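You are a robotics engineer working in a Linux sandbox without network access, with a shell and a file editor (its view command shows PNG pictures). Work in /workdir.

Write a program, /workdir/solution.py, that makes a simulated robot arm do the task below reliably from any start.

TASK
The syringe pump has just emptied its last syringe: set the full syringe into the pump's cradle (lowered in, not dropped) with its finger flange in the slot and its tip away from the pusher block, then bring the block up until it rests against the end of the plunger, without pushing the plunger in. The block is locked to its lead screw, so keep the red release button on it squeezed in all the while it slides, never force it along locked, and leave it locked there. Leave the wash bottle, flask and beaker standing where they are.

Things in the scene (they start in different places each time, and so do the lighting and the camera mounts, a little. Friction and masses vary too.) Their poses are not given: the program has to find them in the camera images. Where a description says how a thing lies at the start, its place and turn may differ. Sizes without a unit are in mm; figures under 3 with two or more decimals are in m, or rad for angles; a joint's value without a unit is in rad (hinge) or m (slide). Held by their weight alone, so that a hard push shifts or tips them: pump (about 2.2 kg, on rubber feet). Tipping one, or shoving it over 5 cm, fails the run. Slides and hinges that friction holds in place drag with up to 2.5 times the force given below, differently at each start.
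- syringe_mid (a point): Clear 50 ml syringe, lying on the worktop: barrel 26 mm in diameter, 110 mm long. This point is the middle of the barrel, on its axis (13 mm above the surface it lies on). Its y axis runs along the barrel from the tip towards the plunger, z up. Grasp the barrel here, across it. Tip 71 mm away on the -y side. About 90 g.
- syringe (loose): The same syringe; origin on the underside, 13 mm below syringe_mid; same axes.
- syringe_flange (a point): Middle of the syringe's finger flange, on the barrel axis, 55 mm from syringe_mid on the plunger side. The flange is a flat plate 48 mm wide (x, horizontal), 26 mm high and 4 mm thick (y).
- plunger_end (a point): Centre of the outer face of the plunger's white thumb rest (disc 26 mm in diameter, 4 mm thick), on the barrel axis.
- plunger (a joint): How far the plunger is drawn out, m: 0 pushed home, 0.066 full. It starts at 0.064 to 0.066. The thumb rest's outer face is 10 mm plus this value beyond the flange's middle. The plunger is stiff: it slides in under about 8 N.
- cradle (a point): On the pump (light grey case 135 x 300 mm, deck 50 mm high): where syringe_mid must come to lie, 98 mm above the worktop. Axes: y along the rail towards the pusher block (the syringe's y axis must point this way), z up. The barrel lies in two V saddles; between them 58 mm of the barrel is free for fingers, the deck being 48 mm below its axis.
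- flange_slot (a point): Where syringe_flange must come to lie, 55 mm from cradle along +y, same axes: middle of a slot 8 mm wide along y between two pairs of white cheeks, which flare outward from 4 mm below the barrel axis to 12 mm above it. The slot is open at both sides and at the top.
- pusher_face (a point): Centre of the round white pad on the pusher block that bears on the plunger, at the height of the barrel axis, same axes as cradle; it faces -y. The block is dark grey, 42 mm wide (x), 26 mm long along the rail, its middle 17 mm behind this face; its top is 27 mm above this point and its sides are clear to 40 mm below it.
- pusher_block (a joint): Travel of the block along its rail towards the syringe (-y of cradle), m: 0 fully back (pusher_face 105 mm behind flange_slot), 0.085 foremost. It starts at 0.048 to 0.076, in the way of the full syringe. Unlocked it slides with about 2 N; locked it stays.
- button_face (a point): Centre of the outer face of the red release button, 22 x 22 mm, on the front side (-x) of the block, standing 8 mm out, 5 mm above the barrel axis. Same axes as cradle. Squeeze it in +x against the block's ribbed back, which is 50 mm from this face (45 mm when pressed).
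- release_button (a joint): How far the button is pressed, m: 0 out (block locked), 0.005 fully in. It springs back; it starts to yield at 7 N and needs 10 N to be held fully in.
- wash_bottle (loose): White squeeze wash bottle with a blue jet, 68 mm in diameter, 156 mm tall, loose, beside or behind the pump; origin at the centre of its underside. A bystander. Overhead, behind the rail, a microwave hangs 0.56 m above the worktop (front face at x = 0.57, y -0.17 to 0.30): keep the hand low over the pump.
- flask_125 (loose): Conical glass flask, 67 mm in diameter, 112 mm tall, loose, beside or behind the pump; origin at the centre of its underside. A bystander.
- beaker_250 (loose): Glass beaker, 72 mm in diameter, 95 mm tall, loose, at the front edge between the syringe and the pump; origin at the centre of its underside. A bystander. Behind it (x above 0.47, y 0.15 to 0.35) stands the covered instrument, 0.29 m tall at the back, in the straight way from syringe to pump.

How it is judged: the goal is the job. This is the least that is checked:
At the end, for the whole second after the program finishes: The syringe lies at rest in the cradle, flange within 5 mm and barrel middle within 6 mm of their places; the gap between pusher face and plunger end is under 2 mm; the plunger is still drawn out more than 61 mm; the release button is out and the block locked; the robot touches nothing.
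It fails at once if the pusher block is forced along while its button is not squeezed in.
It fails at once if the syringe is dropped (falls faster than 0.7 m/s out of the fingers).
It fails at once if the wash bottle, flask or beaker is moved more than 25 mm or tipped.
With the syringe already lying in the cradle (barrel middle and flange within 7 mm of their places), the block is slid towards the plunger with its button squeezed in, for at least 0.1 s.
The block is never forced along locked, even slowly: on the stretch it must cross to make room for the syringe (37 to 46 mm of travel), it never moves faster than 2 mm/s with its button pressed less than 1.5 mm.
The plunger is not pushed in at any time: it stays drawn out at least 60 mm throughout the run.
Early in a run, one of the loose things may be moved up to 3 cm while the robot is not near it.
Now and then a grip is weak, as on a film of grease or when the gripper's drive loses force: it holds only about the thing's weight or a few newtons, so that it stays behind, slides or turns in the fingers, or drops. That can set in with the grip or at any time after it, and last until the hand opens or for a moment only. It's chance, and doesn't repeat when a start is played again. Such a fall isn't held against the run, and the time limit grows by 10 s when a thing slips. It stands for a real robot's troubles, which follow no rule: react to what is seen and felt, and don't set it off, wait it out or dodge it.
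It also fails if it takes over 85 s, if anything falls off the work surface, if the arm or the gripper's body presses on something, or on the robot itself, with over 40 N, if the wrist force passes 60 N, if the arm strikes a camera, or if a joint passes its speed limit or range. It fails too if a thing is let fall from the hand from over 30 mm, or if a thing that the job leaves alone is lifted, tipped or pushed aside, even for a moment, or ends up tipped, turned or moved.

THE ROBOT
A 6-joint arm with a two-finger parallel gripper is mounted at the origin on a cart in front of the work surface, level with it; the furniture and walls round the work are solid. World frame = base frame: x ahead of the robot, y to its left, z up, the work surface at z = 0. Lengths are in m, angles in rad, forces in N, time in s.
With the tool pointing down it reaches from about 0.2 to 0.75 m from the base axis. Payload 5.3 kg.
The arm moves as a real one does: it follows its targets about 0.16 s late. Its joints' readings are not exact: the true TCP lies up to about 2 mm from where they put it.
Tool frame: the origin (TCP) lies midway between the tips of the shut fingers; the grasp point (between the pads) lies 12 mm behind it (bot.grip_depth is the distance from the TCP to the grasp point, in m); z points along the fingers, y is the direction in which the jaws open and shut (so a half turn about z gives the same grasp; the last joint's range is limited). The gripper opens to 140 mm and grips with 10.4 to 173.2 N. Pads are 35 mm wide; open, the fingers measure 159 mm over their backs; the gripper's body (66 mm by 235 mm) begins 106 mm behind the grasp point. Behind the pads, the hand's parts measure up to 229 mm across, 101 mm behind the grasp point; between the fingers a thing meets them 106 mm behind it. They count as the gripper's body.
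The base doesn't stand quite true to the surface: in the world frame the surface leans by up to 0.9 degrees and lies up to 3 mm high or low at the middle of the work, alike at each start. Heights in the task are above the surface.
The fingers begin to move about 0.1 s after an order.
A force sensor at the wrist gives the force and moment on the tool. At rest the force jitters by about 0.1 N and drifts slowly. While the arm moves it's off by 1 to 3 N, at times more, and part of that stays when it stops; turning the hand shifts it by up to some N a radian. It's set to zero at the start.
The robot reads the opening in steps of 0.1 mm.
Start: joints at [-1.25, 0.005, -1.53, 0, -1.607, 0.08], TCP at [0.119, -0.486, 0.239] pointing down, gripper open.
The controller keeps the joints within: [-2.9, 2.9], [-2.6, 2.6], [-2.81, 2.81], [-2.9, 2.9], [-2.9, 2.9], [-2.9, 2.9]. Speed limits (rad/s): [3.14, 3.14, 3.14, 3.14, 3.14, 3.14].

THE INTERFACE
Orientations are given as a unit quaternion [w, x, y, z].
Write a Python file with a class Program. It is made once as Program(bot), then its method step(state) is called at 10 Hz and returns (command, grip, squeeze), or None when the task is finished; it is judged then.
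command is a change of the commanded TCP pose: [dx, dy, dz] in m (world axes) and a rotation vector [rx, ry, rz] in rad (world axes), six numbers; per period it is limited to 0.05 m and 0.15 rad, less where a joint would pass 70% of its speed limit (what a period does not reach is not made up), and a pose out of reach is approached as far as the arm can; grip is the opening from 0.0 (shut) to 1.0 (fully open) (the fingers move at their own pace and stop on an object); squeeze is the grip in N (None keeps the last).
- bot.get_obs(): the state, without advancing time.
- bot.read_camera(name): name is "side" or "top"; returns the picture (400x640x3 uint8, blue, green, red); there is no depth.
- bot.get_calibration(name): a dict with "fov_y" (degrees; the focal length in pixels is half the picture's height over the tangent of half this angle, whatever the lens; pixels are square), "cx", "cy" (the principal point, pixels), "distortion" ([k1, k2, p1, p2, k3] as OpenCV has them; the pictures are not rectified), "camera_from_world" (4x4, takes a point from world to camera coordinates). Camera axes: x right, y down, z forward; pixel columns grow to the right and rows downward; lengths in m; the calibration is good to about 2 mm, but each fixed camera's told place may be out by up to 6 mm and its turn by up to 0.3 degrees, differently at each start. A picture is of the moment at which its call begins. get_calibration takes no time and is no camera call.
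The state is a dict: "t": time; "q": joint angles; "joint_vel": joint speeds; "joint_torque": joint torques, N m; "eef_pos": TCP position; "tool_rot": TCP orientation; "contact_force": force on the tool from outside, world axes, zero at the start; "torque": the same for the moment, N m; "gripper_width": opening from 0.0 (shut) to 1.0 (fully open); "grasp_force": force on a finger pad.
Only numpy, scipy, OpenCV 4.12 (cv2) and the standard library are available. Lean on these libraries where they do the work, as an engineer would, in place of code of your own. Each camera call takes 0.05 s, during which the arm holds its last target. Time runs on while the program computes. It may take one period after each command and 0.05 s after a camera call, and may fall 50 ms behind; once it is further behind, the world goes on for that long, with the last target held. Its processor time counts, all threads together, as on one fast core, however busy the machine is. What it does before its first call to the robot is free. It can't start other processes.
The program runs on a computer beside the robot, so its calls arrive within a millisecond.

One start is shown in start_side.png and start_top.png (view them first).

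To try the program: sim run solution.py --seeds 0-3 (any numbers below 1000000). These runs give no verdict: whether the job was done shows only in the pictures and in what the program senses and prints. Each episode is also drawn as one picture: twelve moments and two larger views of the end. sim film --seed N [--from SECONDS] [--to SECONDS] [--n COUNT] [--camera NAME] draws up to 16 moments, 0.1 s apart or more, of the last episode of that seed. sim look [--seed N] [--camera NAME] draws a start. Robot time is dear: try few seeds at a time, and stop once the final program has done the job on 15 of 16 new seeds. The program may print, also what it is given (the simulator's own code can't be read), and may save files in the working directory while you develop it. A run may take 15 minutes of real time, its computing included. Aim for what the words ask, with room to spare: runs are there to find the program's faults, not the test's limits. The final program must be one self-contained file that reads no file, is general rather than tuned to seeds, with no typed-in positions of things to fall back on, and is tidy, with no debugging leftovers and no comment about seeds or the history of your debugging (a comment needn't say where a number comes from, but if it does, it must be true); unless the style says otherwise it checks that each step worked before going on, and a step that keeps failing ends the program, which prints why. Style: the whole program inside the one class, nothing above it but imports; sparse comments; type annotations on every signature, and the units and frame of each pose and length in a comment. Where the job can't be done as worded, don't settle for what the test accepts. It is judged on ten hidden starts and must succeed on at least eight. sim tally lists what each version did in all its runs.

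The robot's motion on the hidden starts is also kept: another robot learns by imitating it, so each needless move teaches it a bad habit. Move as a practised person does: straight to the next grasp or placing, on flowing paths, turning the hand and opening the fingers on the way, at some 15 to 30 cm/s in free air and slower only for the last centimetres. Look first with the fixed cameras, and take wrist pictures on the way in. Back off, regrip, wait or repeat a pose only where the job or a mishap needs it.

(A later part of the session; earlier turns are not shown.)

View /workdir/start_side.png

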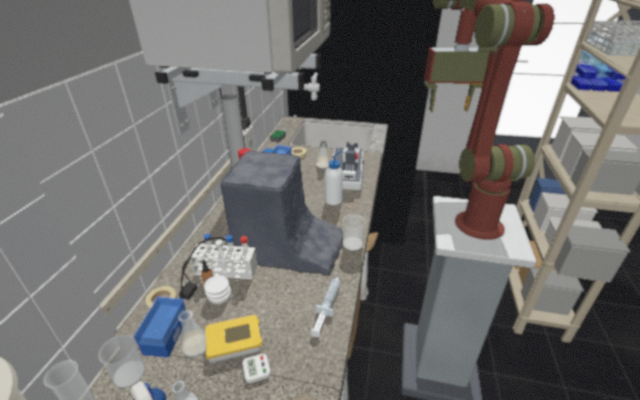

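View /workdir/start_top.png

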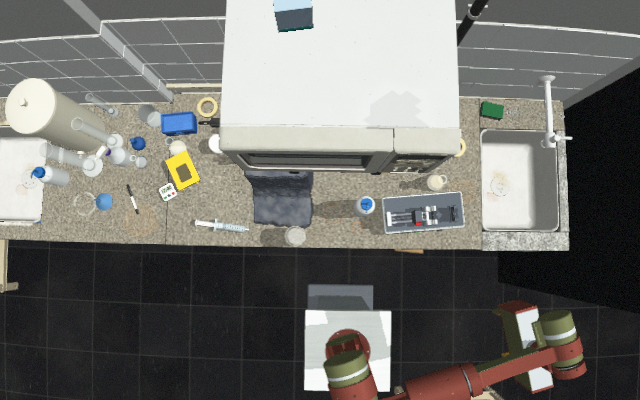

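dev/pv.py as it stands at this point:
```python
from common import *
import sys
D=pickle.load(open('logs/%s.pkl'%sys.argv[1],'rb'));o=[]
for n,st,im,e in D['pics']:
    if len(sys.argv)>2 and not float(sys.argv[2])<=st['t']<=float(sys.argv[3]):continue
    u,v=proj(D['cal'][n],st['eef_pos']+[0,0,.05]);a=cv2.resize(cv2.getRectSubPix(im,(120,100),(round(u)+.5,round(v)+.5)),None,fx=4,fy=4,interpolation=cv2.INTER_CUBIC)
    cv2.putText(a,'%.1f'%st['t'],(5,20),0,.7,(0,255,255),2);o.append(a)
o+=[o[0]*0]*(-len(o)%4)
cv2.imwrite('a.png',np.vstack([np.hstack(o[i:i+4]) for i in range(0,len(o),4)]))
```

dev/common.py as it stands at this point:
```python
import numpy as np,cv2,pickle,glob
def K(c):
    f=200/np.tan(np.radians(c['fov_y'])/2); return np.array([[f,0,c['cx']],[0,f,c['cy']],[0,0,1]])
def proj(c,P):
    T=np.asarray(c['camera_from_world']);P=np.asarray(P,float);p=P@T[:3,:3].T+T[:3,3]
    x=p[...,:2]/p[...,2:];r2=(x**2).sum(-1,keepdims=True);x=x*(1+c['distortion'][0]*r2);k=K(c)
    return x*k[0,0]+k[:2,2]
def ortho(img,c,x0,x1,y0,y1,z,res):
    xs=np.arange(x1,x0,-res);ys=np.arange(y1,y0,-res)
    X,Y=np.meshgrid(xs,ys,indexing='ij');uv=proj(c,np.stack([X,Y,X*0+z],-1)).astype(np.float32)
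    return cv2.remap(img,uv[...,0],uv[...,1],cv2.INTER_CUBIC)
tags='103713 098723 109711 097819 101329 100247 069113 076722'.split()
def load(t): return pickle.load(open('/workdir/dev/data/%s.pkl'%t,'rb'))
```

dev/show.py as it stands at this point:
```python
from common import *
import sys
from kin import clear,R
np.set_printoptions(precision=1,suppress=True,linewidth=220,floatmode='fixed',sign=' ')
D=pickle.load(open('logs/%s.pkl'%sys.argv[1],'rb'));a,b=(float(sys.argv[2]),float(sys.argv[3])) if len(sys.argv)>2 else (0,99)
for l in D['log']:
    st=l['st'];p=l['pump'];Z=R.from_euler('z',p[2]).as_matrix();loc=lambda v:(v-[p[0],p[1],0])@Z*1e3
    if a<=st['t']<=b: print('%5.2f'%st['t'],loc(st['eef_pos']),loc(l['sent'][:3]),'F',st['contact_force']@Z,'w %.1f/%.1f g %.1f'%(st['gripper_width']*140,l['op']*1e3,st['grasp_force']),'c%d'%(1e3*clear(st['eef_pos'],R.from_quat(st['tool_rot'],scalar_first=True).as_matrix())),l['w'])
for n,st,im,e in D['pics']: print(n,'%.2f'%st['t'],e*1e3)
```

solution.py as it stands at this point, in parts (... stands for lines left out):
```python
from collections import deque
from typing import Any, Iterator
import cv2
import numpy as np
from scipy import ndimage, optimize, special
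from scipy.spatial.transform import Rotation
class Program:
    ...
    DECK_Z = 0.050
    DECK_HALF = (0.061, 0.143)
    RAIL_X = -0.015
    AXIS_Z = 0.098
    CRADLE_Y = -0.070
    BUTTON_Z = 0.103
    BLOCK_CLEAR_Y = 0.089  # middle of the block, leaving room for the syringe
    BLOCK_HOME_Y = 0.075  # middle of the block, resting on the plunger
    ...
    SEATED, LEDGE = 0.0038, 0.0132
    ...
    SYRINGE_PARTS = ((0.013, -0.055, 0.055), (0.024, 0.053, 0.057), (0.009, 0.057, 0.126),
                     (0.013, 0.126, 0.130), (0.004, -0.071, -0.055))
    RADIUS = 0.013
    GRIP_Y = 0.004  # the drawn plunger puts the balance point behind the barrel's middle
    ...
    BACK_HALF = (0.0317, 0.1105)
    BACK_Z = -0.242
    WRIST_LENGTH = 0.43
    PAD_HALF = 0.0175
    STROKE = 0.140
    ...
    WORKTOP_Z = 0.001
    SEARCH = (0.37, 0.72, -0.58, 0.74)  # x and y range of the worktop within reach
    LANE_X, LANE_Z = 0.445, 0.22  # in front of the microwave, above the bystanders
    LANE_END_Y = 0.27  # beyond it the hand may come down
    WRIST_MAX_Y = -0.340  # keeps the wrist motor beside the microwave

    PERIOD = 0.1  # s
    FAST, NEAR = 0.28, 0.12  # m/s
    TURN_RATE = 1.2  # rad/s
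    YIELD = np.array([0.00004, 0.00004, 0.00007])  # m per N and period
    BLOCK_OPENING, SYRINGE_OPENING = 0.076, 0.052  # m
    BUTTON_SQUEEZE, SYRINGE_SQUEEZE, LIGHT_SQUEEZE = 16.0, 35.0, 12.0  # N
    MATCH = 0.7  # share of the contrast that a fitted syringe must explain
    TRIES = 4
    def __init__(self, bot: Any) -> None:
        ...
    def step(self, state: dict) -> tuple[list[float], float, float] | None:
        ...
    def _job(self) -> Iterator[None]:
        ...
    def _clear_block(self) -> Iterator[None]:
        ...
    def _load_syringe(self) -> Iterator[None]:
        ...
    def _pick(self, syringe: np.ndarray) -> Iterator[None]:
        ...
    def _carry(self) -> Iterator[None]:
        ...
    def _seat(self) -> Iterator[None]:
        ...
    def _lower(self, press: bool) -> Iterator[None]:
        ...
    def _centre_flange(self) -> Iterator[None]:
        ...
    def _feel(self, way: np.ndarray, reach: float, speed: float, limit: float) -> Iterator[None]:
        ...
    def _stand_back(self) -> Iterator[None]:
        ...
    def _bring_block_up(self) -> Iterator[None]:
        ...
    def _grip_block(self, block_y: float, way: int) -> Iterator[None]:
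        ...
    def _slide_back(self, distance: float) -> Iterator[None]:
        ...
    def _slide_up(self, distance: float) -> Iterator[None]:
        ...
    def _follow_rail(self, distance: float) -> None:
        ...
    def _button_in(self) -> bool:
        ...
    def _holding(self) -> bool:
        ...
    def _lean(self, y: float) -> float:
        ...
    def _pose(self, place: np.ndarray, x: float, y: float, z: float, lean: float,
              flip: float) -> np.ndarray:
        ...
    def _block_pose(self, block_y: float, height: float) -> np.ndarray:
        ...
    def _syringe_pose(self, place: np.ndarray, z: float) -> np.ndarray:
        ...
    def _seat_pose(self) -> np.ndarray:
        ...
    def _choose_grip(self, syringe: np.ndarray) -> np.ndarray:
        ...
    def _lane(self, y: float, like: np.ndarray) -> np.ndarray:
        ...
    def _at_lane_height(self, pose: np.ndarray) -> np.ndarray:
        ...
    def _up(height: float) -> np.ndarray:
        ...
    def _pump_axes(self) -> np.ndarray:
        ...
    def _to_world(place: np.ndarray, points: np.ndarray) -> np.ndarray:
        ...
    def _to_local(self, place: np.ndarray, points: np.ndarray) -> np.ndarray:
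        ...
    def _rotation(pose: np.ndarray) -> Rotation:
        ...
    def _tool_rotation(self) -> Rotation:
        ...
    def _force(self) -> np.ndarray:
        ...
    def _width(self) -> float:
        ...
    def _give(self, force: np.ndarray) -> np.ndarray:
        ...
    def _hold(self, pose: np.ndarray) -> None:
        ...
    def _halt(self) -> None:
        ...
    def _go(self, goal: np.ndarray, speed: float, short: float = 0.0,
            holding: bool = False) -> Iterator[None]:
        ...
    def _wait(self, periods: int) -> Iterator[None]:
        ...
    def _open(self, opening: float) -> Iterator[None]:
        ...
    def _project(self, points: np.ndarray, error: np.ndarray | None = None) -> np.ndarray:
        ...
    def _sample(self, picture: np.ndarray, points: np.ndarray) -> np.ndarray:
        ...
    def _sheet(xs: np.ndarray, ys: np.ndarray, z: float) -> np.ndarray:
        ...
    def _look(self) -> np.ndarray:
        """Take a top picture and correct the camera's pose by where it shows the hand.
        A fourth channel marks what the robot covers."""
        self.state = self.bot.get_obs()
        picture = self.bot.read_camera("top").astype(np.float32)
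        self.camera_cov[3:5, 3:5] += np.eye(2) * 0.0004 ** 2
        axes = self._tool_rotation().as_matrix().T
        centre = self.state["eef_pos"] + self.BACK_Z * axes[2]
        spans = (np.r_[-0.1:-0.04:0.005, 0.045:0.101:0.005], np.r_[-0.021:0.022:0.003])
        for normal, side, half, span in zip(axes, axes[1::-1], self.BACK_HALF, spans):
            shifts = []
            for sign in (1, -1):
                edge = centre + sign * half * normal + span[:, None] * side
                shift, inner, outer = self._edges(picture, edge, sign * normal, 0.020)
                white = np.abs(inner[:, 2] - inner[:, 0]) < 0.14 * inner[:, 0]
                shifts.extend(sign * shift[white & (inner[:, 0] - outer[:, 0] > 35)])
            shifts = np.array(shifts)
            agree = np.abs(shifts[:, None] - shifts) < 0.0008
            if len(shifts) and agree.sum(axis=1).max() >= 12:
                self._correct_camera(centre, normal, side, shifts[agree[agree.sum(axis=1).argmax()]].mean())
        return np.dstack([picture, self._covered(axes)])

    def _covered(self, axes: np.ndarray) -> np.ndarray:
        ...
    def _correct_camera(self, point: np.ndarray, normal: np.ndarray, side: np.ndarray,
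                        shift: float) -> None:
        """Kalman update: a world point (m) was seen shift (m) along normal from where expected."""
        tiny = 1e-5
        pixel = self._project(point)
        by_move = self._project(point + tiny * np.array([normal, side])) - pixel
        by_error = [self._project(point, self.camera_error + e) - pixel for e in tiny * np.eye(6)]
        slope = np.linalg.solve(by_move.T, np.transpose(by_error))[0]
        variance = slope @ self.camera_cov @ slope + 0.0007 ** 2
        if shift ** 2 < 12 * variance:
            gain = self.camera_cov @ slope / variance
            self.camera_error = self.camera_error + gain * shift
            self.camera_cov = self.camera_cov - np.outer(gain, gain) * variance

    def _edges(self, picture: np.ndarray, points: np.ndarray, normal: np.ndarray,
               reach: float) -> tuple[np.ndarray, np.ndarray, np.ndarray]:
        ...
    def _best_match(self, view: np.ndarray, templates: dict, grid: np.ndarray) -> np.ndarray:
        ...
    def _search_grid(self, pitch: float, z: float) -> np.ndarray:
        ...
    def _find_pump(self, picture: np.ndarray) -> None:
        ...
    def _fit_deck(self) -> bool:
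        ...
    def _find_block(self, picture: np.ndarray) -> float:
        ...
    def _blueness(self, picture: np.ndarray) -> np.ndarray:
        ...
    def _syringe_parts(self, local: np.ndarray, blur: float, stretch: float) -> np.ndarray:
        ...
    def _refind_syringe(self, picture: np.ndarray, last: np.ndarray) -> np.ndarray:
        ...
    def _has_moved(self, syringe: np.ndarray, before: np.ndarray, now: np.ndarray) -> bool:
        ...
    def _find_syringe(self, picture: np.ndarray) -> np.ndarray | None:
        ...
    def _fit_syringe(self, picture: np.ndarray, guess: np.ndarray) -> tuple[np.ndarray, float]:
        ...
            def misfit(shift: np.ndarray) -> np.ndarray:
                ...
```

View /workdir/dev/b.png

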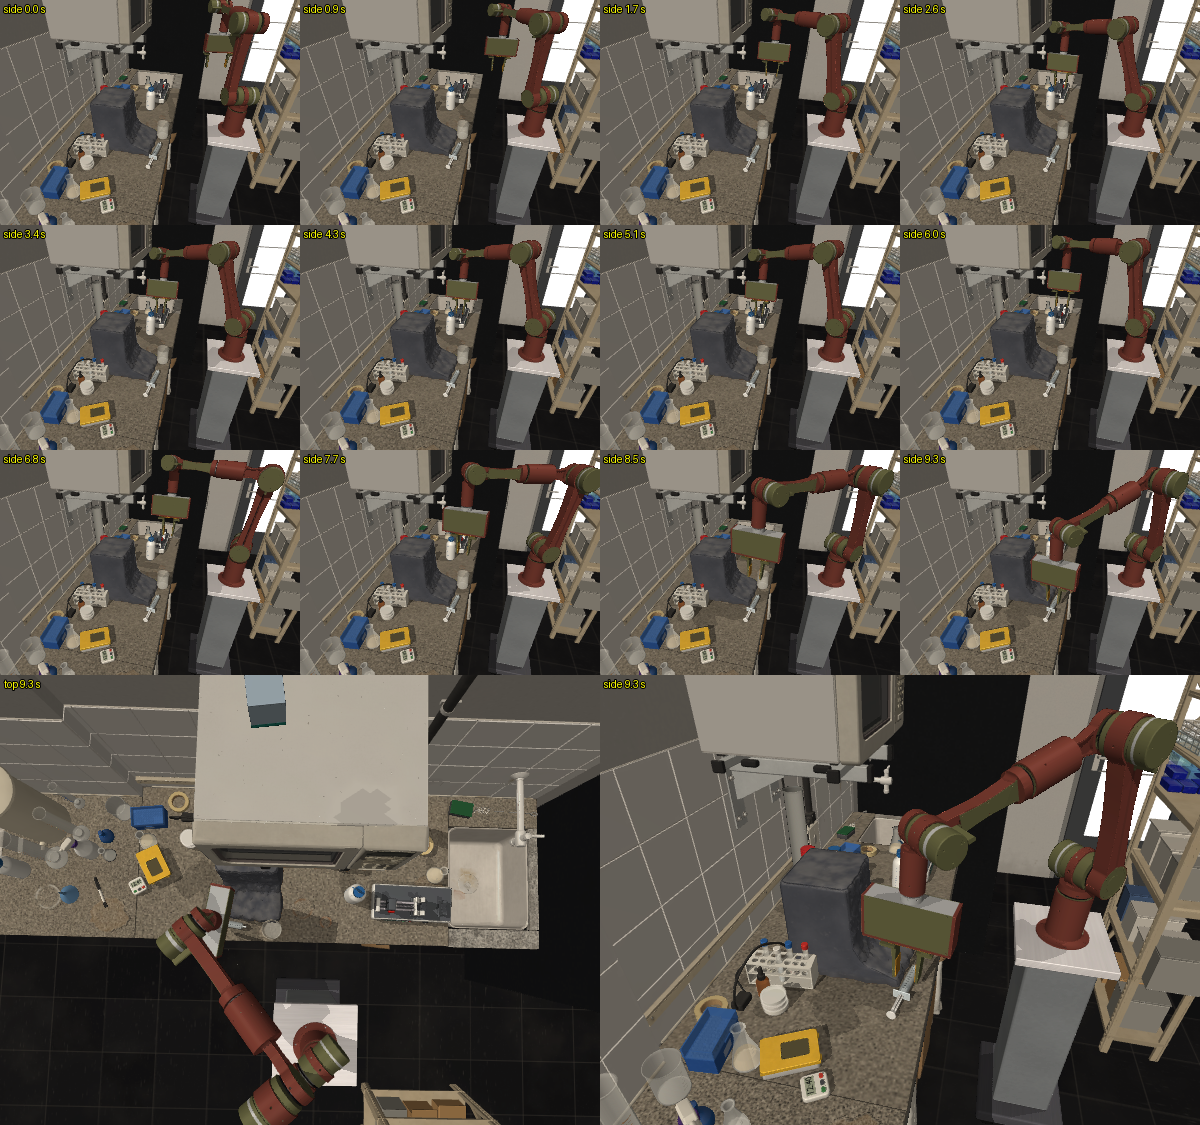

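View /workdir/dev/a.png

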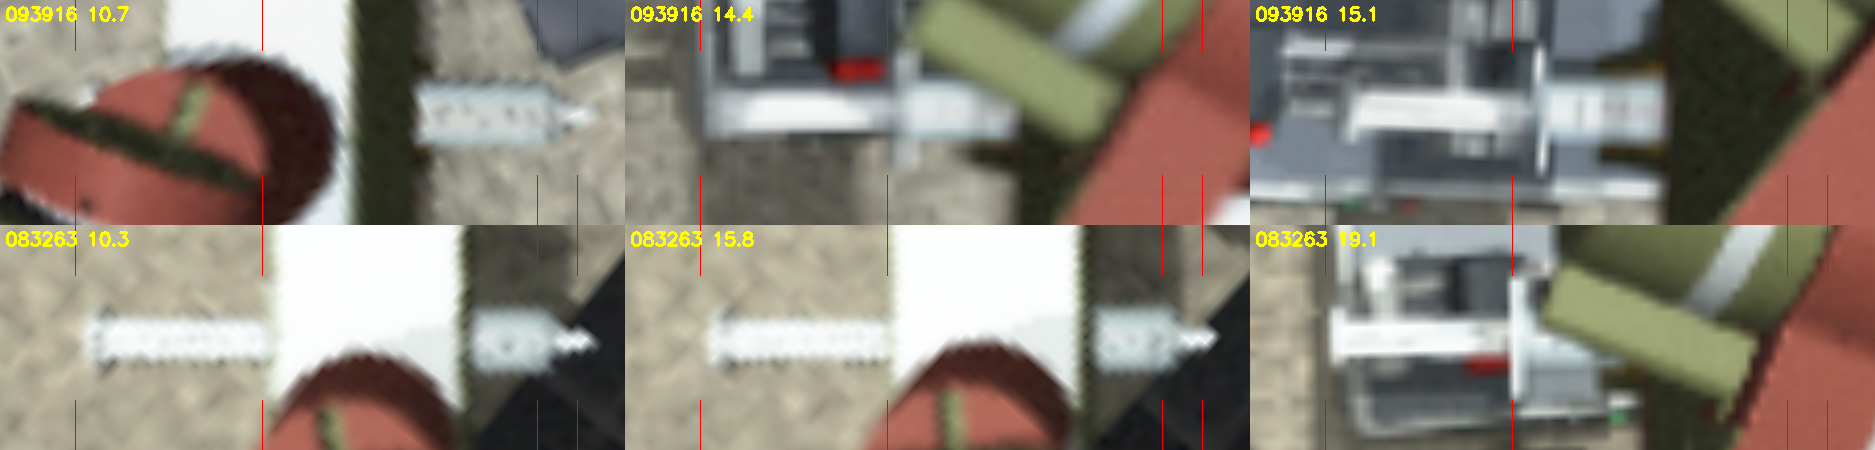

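```bash
cd /workdir/dev; python3 batch.py v > b.txt; grep -E 'tool|mad|logs|ex1' b.txt | cut -c1-200; n=$(grep -E '^logs|^ex1' b.txt | grep -n 093916 | cut -d: -f1); grep "^$((n-1)) " b.txt; python3 show.py 093916 0 0 | grep ^top; python3 pv.py 093916; python3 show.py 056219 7.6 8.2
```

View /workdir/dev/a.png

```text
tool offset mm, time ms [ 0.1  0.1 -6.2 -0.7] +- [ 0.1  0.1  0.3  0.4]
mad 0.2460550626387386
ex1 [-1.0  0.8  2.5 -1.5  0.2  7.1] [ 0.1  0.1  0.2  0.2 -0.1 -0.2  0.1 -0.6  0.1 -0.5 -0.8  0.7  0.8 -0.1 -0.0  0.2 -0.6  0.4 -0.5  0.1 -0.6 -0.4 -0.5 -0.3 -0.1]
logs/056219.pkl [ 0.2  0.4  2.3  1.5  0.3  2.1] [-0.2  0.0  0.0  0.0  0.2 -0.1]
logs/058230.pkl [-0.2  2.3 -3.8 -1.7 -3.3  1.0] [ 0.6 -0.1 -0.1 -0.1 -0.6 -0.1 -0.1  0.0 -1.2 -0.1 -0.1 -0.2  0.4  0.3 -0.1  0.3  0.1  0.6  0.2]
logs/064069.pkl [-1.7  0.8 -4.9 -0.6  3.2  4.2] [ 0.1 -0.2  0.3 -0.4 -0.8 -0.4  0.4  0.2 -0.4  0.2 -0.7  0.2]
logs/069113.pkl [ 0.0  1.1 -3.4  0.5 -0.1 -0.1] [-0.1 -0.0 -0.1 -0.3  0.1  0.0  0.0 -0.3 -0.6  0.1 -0.0 -0.3 -0.0 -0.6  0.0 -0.1  0.0]
logs/071868.pkl [ 1.3 -1.9  0.5 -3.5 -3.1 -2.6] [ 0.1 -0.0  0.0 -0.3  0.1 -0.1 -0.5  0.1 -0.1 -0.1  0.0  0.0  0.7  0.1 -0.3  0.4]
logs/076722.pkl [ 2.1 -0.1 -3.8 -0.7  1.3  2.3] [-0.4 -0.3 -0.2  0.1 -0.2 -0.3  0.7 -0.3 -0.9 -0.5  0.1 -0.1 -0.2  0.1 -1.0 -0.2  0.2  0.5]
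logs/083263.pkl [ 1.4 -0.1  0.2 -2.3 -4.5  1.5] [-0.1 -0.2 -0.2 -0.2 -0.1 -0.2  0.0 -0.0 -0.7 -0.5  0.1 -0.0 -0.1  0.0  0.8  0.1  0.0  0.0 -0.2 -0.1 -0.9  0.0  0.3 -0.2 -0.3 -0.2 -0.5]
logs/083906.pkl [-2.3 -0.3 -2.7  3.3  3.4  5.7] [-0.1 -1.0  0.5  1.6  0.5  0.3 -0.4 -0.0  2.1  0.4 -0.1 -0.3  0.1  1.5  0.0  0.3 -0.2  0.3  0.7 -0.1]
logs/087483.pkl [-0.7  0.9  2.2  0.2  0.6  0.3] [-0.0  0.2  0.2  0.2  0.6 -0.3  0.1 -0.3  0.0  0.2 -0.3  0.0  0.0  0.6  0.1 -0.8  0.0 -0.6 -0.2]
logs/088860.pkl [-0.3 -2.5 -3.9 -3.8  0.7  1.4] [-0.1 -0.3  0.0 -0.5 -0.2 -0.1 -0.7  0.3  0.3 -0.7  0.1  0.3  0.1  0.0  0.6  0.1  0.8 -0.1]
logs/092594.pkl [-2.1 -1.4 -5.9  0.3  0.7  5.4] [-0.1 -1.1  0.3  2.1 -0.0  1.3  0.7 -0.1 -0.7 -0.3  1.2  1.0 -0.3]
logs/093146.pkl [-2.3 -1.8  3.0 -1.5  4.0  2.5] [-0.3 -0.9  0.4  3.8  1.0  0.4  0.1  0.2  2.9  0.6 -0.3 -0.2  0.0  2.2  0.7  1.3 -0.1  0.1]
logs/093916.pkl [-0.2 -5.7  0.9 -2.3  0.0 -0.9] [-0.2 -1.0  0.5  4.2  0.6 -0.5 18.5  1.0  0.1 -0.1 -0.2  1.8  0.5 -0.4  1.3]
logs/097819.pkl [-0.8  2.6 -2.5  1.3 -1.0  0.2] [ 0.1  0.4  0.1 -0.0 -0.8 -0.3 -0.5 -0.3  0.1  0.2 -0.3  0.2 -0.8  0.4  0.2 -0.0]
logs/098723.pkl [-0.4 -2.7 -1.0 -4.2  4.1  3.5] [-0.0 -0.4  0.1 -0.0  0.0 -0.8 -0.3 -0.0  0.3  0.1  0.0 -0.2 -0.7  0.4]
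logs/100247.pkl [-1.1  0.6  1.9 -1.2  0.3  6.6] [-0.2  0.1 -0.1 -0.9  0.0  0.7  0.5  1.0 -0.5  0.3  0.1 -0.3  0.1 -0.4  0.0  0.4  0.6]
logs/101329.pkl [-1.3 -0.2  3.2 -1.5  4.9  7.5] [-0.1 -0.4 -0.1 -0.2  0.5  0.7  0.2 -0.9 -0.1  0.5 -0.0 -0.2  0.0 -0.6  0.3]
logs/103713.pkl [ 0.2  0.7  2.7 -1.8 -3.4  0.8] [ 0.2  0.3  0.2 -0.1 -0.1  0.4 -0.4 -0.6  0.1  0.3 -0.4  0.3  0.1  0.2 -0.2 -0.0]
logs/109562.pkl [-3.0 -2.4 -2.0 -4.9  2.1  3.9] [-0.3 -0.7 -0.0 -1.5 -0.5  0.1  0.6 11.3 -0.3  1.0 -0.3 -0.3 -0.3 -0.5 -0.5]
logs/109711.pkl [ 1.1 -1.0  0.5 -0.6 -3.2 -0.9] [-0.0 -0.4  0.2  0.4  0.4  0.5 -0.1  0.3  0.7  0.2 -0.2 -0.2 -0.1 -0.0 -1.3 -0.3 -0.5]
13 0.0 [ 119.2 -485.3  238.0] [ 0.2 -1.0 -0.0] -7.9 res -0.2 v -0.00
13 0.0 [ 119.2 -485.3  238.0] [-1.0 -0.2 -0.0] -1.2 res -1.0 v -0.00
13 0.8 [ 241.8 -430.7  216.1] [ 0.2 -1.0 -0.0] -7.0 res 0.5 v -0.09
13 0.8 [ 241.8 -430.7  216.1] [-1.0 -0.2 -0.0] 4.2 res 4.2 v -0.27
13 1.9 [ 470.7 -324.2  160.0] [-1.0 -0.1  0.0] 0.7 res 0.6 v -0.12
13 7.5 [ 442.7   83.9  224.5] [ 1.0  0.2  0.0] 0.9 res -0.5 v 0.03
13 7.5 [ 442.7   83.9  224.5] [ 0.2 -1.0 -0.1] 10.1 res 18.5 v -0.25
13 9.2 [ 479.3  423.2  173.0] [ 0.4  0.9  0.0] 12.0 res 1.0 v -0.03
13 9.2 [ 479.3  423.2  173.0] [ 0.9 -0.4 -0.0] -4.3 res 0.1 v 0.01
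13 10.7 [ 480.2  422.2    5.8] [ 0.4  0.9  0.0] 11.6 res -0.1 v 0.00
13 10.7 [ 480.2  422.2    5.8] [ 0.9 -0.4  0.0] -4.9 res -0.2 v -0.00
13 14.4 [ 443.4 -299.3  223.1] [ 0.0  1.0 -0.0] 10.0 res 1.8 v -0.29
13 14.4 [ 443.4 -299.3  223.1] [ 1.0 -0.0  0.0] 0.0 res 0.5 v 0.01
13 15.1 [ 476.6 -406.4  176.4] [ 1.0  0.0 -0.0] -0.5 res -0.4 v 0.08
13 25.7 [ 488.0 -263.8  155.1] [ 1.0  0.0 -0.0] 1.4 res 1.3 v -0.02
top 0.00 [ 0.0  0.0  0.0  0.0  0.0  0.0]
top 0.85 [-0.3 -2.4  0.9 -3.3  0.9  1.3]
top 1.90 [-0.0 -2.2  1.3 -2.9  0.8  1.4]
top 5.25 [-0.0 -2.2  1.3 -2.9  0.8  1.4]
top 7.55 [-0.0 -2.2  1.3 -2.9  0.8  1.4]
top 9.20 [-0.0 -2.1  2.0 -3.3  0.1  0.8]
top 10.65 [-0.4 -2.8  0.3 -3.1  0.6  0.2]
top 14.40 [-1.0 -3.1 -0.1 -2.8  0.1  0.2]
top 15.05 [-1.5 -2.8 -0.6 -4.7 -1.1  1.4]
top 25.70 [-1.6 -2.8 -0.4 -4.7 -1.0  1.5]
top 29.65 [-1.6 -2.8 -0.4 -4.7 -1.0  1.5]
 7.62 [-112.0  477.0  224.5] [-110.5  545.8  220.0] F [ 1.7 -0.9  0.0] w 52.0/52.0 g 0.0 c80 _load_syringe/_pick/_go
 7.72 [-112.6  503.5  224.7] [-111.2  574.4  220.0] F [ 0.6 -0.4 -0.5] w 52.0/52.0 g 0.0 c78 _load_syringe/_pick/_go
 7.83 [-113.2  531.4  224.9] [-111.7  602.4  220.0] F [ 0.0 -0.6 -0.3] w 52.0/52.0 g 0.0 c77 _load_syringe/_pick/_go
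 7.92 [-113.2  559.9  225.1] [-111.9  629.8  220.0] F [-0.8 -0.5  0.6] w 52.0/52.0 g 0.0 c77 _load_syringe/_pick/_go
 8.03 [-112.8  588.5  225.3] [-111.7  656.6  220.0] F [ 0.1  0.1 -1.4] w 52.0/52.0 g 0.0 c76 _load_syringe/_pick/_go
 8.12 [-111.9  617.0  225.5] [-111.4  676.3  213.2] F [-0.3 -0.3  0.2] w 52.0/52.0 g 0.0 c75 _load_syringe/_pick/_go
top 0.00 [ 0.0  0.0  0.0  0.0  0.0  0.0]
top 0.95 [-0.8  0.9  0.0  1.2  1.0 -0.8]
top 2.00 [-0.4  1.2  0.7  1.5  0.7 -1.0]
top 5.25 [-0.4  1.2  0.7  1.5  0.7 -1.0]
top 7.38 [-0.4  1.2  0.7  1.5  0.7 -1.0]
```

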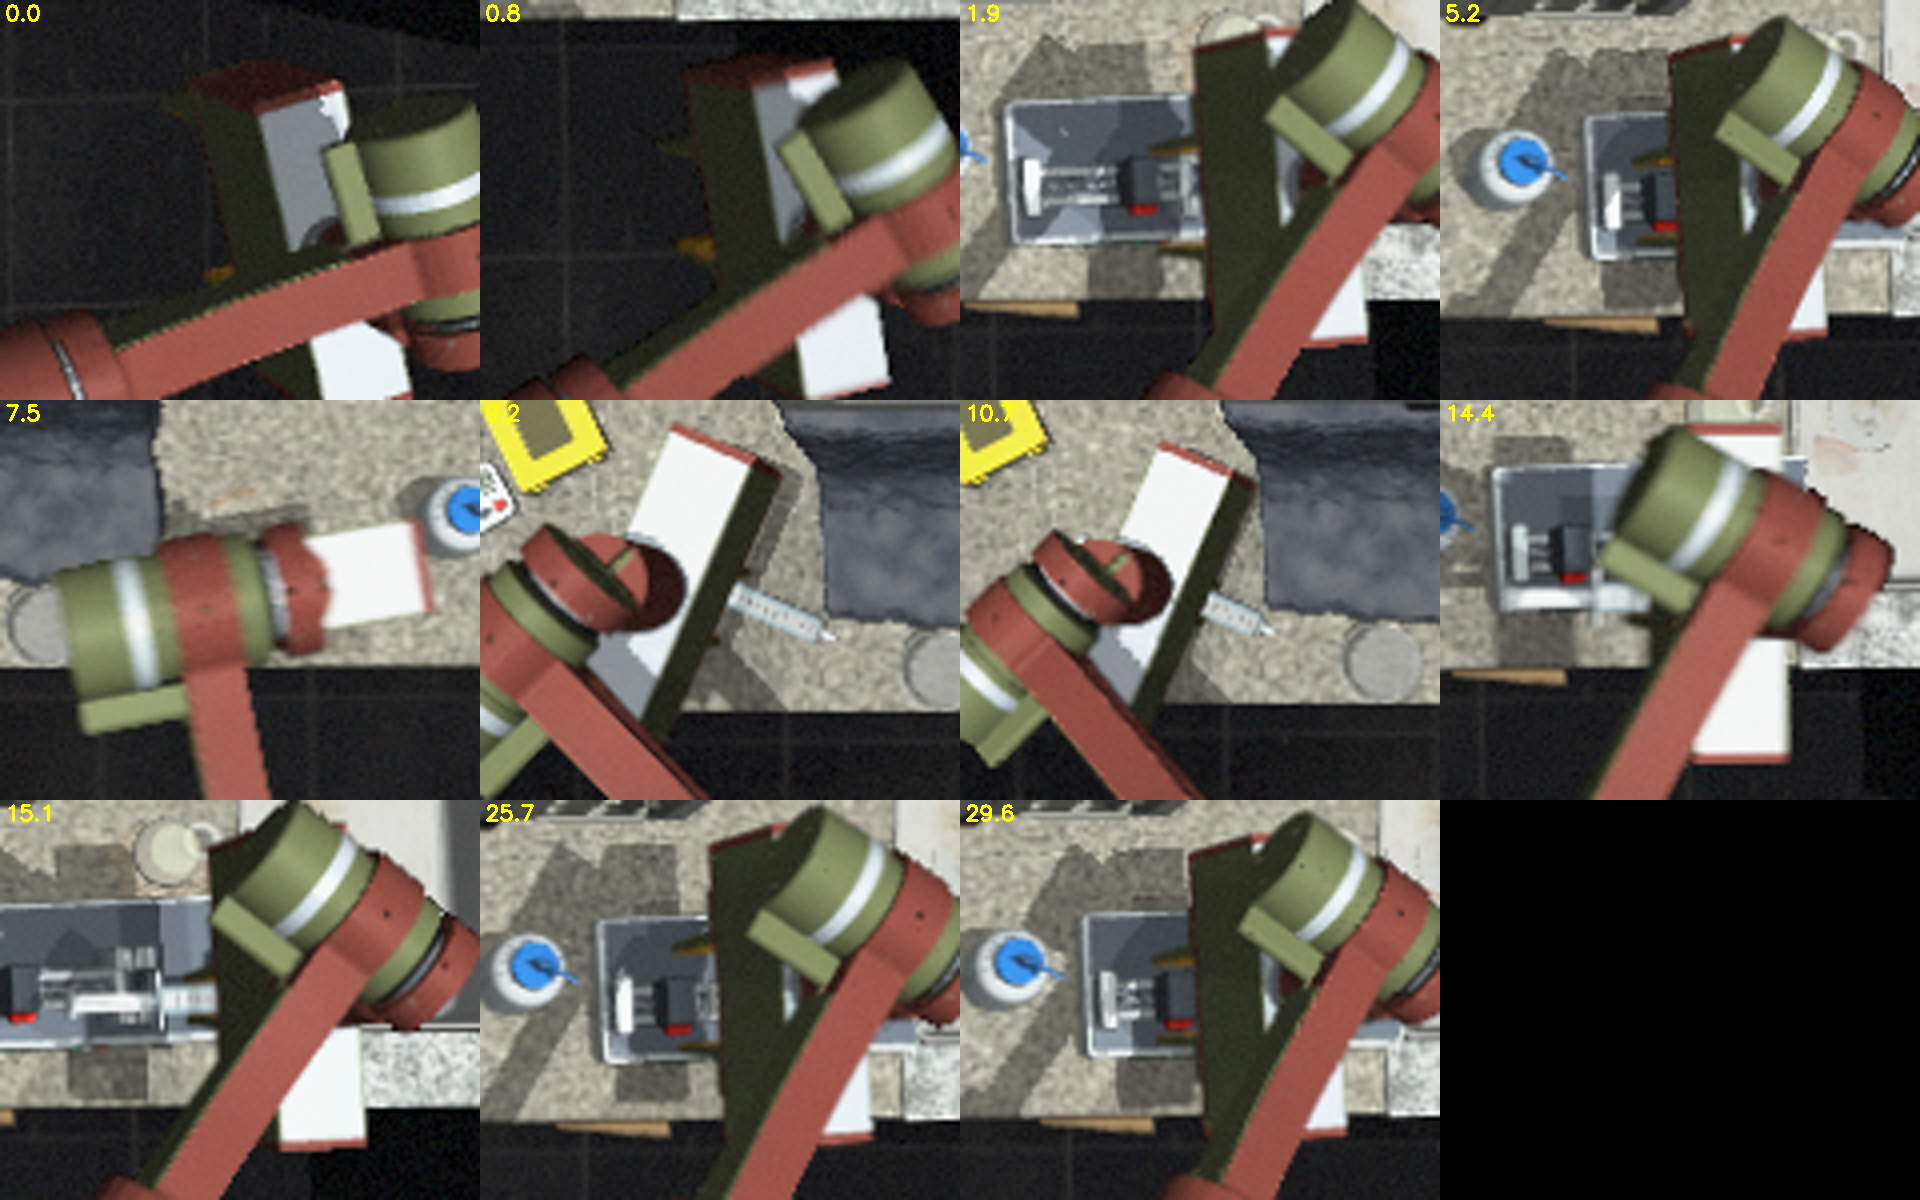

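```bash
cd /workdir; cat > dev/edit5.py <<'E'
s=open('solution.py').read()
def rep(a,b):
    global s
    assert a in s,a
    s=s.replace(a,b)
rep("np.r_[-0.1:-0.04:0.005, 0.045:0.101:0.005], np.r_[-0.021:0.022:0.003]","np.r_[-0.105:-0.04:0.003, 0.042:0.106:0.003], np.r_[-0.024:0.025:0.003]")
rep('''                self._correct_camera(centre, normal, side, shifts[agree[agree.sum(axis=1).argmax()]].mean())
''','''                shift = shifts[agree[agree.sum(axis=1).argmax()]].mean()
                self._correct_camera(centre, normal, side, shift, np.hypot(0.0006, self.SMEAR * (velocity @ normal)))
''')
rep('''        spans = (''','''        velocity = (self.sent[:3] - self.state["eef_pos"]) / self.LAG
        spans = (''')
rep('''                        shift: float) -> None:
        """Kalman update: a world point (m) was seen shift (m) along normal from where expected."""''','''                        shift: float, doubt: float) -> None:
        """Kalman update: a world point (m) was seen shift +- doubt (m) along normal from where expected."""''')
rep("+ 0.0007 ** 2","+ doubt ** 2")
rep("    FAST, NEAR","    LAG = 0.16  # s, of the arm behind its target\n    SMEAR = 0.015  # s, allowed for motion blur\n    FAST, NEAR")
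open('solution.py','w').write(s)
E
python3 dev/edit5.py; cd dev; cat > replay.py <<'E'
from common import *
import sys;sys.path.insert(0,'..')
from solution import Program
np.set_printoptions(precision=1,suppress=True,linewidth=220,floatmode='fixed',sign=' ')
class Bot:
    grip_depth=.0115
    def get_obs(s):return s.st
    def read_camera(s,n):return s.im
truth={'103713':1.0,'098723':-1.1,'101329':-.8,'100247':1.2,'069113':0,'076722':1.0,'093916':3.4}
def run(t,**kw):
    D=pickle.load(open('logs/%s.pkl'%t,'rb'));b=Bot();p=Program(b);p.__dict__.update(kw);p.calibration=D['cal']['top'];L=D['log'];tcp=None;n=0;syr=None
    lo=[l for l in L if '_lower' in l['w']][0]
    for _,b.st,b.im,e in D['pics']:
        if b.st['t']>lo['st']['t']:break
        l=[l for l in L if l['st']['t']<b.st['t']-.01];p.sent=l[-1]['sent'] if l else np.r_[b.st['eef_pos'],0,0,0]
        pic=p._look();y=b.st['eef_pos'][1];w=b.st['gripper_width']*140
        if n==0:p._find_pump(pic)
        n+=1
        if w>40 and -.1<y<.25: sp=pic;syr=p._find_syringe(pic)
        if w>40 and y>.3: pp=pic
        if w<30 and tcp is None: tcp=p._to_local(p._fit_syringe(sp,syr)[0],b.st['eef_pos'])[1];p._find_pump(pp)
    p._fit_deck();aim=lo['sent'][:3]+np.r_[-np.sin(p.pump[2]),np.cos(p.pump[2]),0]*truth[t]*1e-3
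    return (p._to_local(p.pump,aim)[1]-tcp)*1e3
for kw in ({},{'BACK_Z':-.248},{'BACK_Z':-.248,'SMEAR':.005},{'BACK_Z':-.248,'SMEAR':.04},{'BACK_Z':-.245}):
    r=np.array([run(t,**kw) for t in truth]);print(kw,r,r.mean(),r.std())
E
python3 replay.py
```

```text
{} [-69.3 -72.2 -70.8 -69.5 -70.1 -69.1 -71.9] -70.41913704803105 1.1603246220061418
{'BACK_Z': -0.248} [-66.6 -68.9 -67.6 -66.4 -66.9 -66.3 -68.9] -67.37585126544094 1.0319603102164727
{'BACK_Z': -0.248, 'SMEAR': 0.005} [-66.6 -69.0 -67.3 -66.4 -66.9 -66.3 -68.8] -67.3021628624119 1.0397042621387818
{'BACK_Z': -0.248, 'SMEAR': 0.04} [-66.8 -69.0 -67.7 -66.6 -67.0 -66.6 -69.0] -67.52132785402988 0.9834903375348194
{'BACK_Z': -0.245} [-67.9 -70.5 -69.1 -67.9 -68.7 -67.9 -70.4] -68.91012103894215 1.0537249516085259
```

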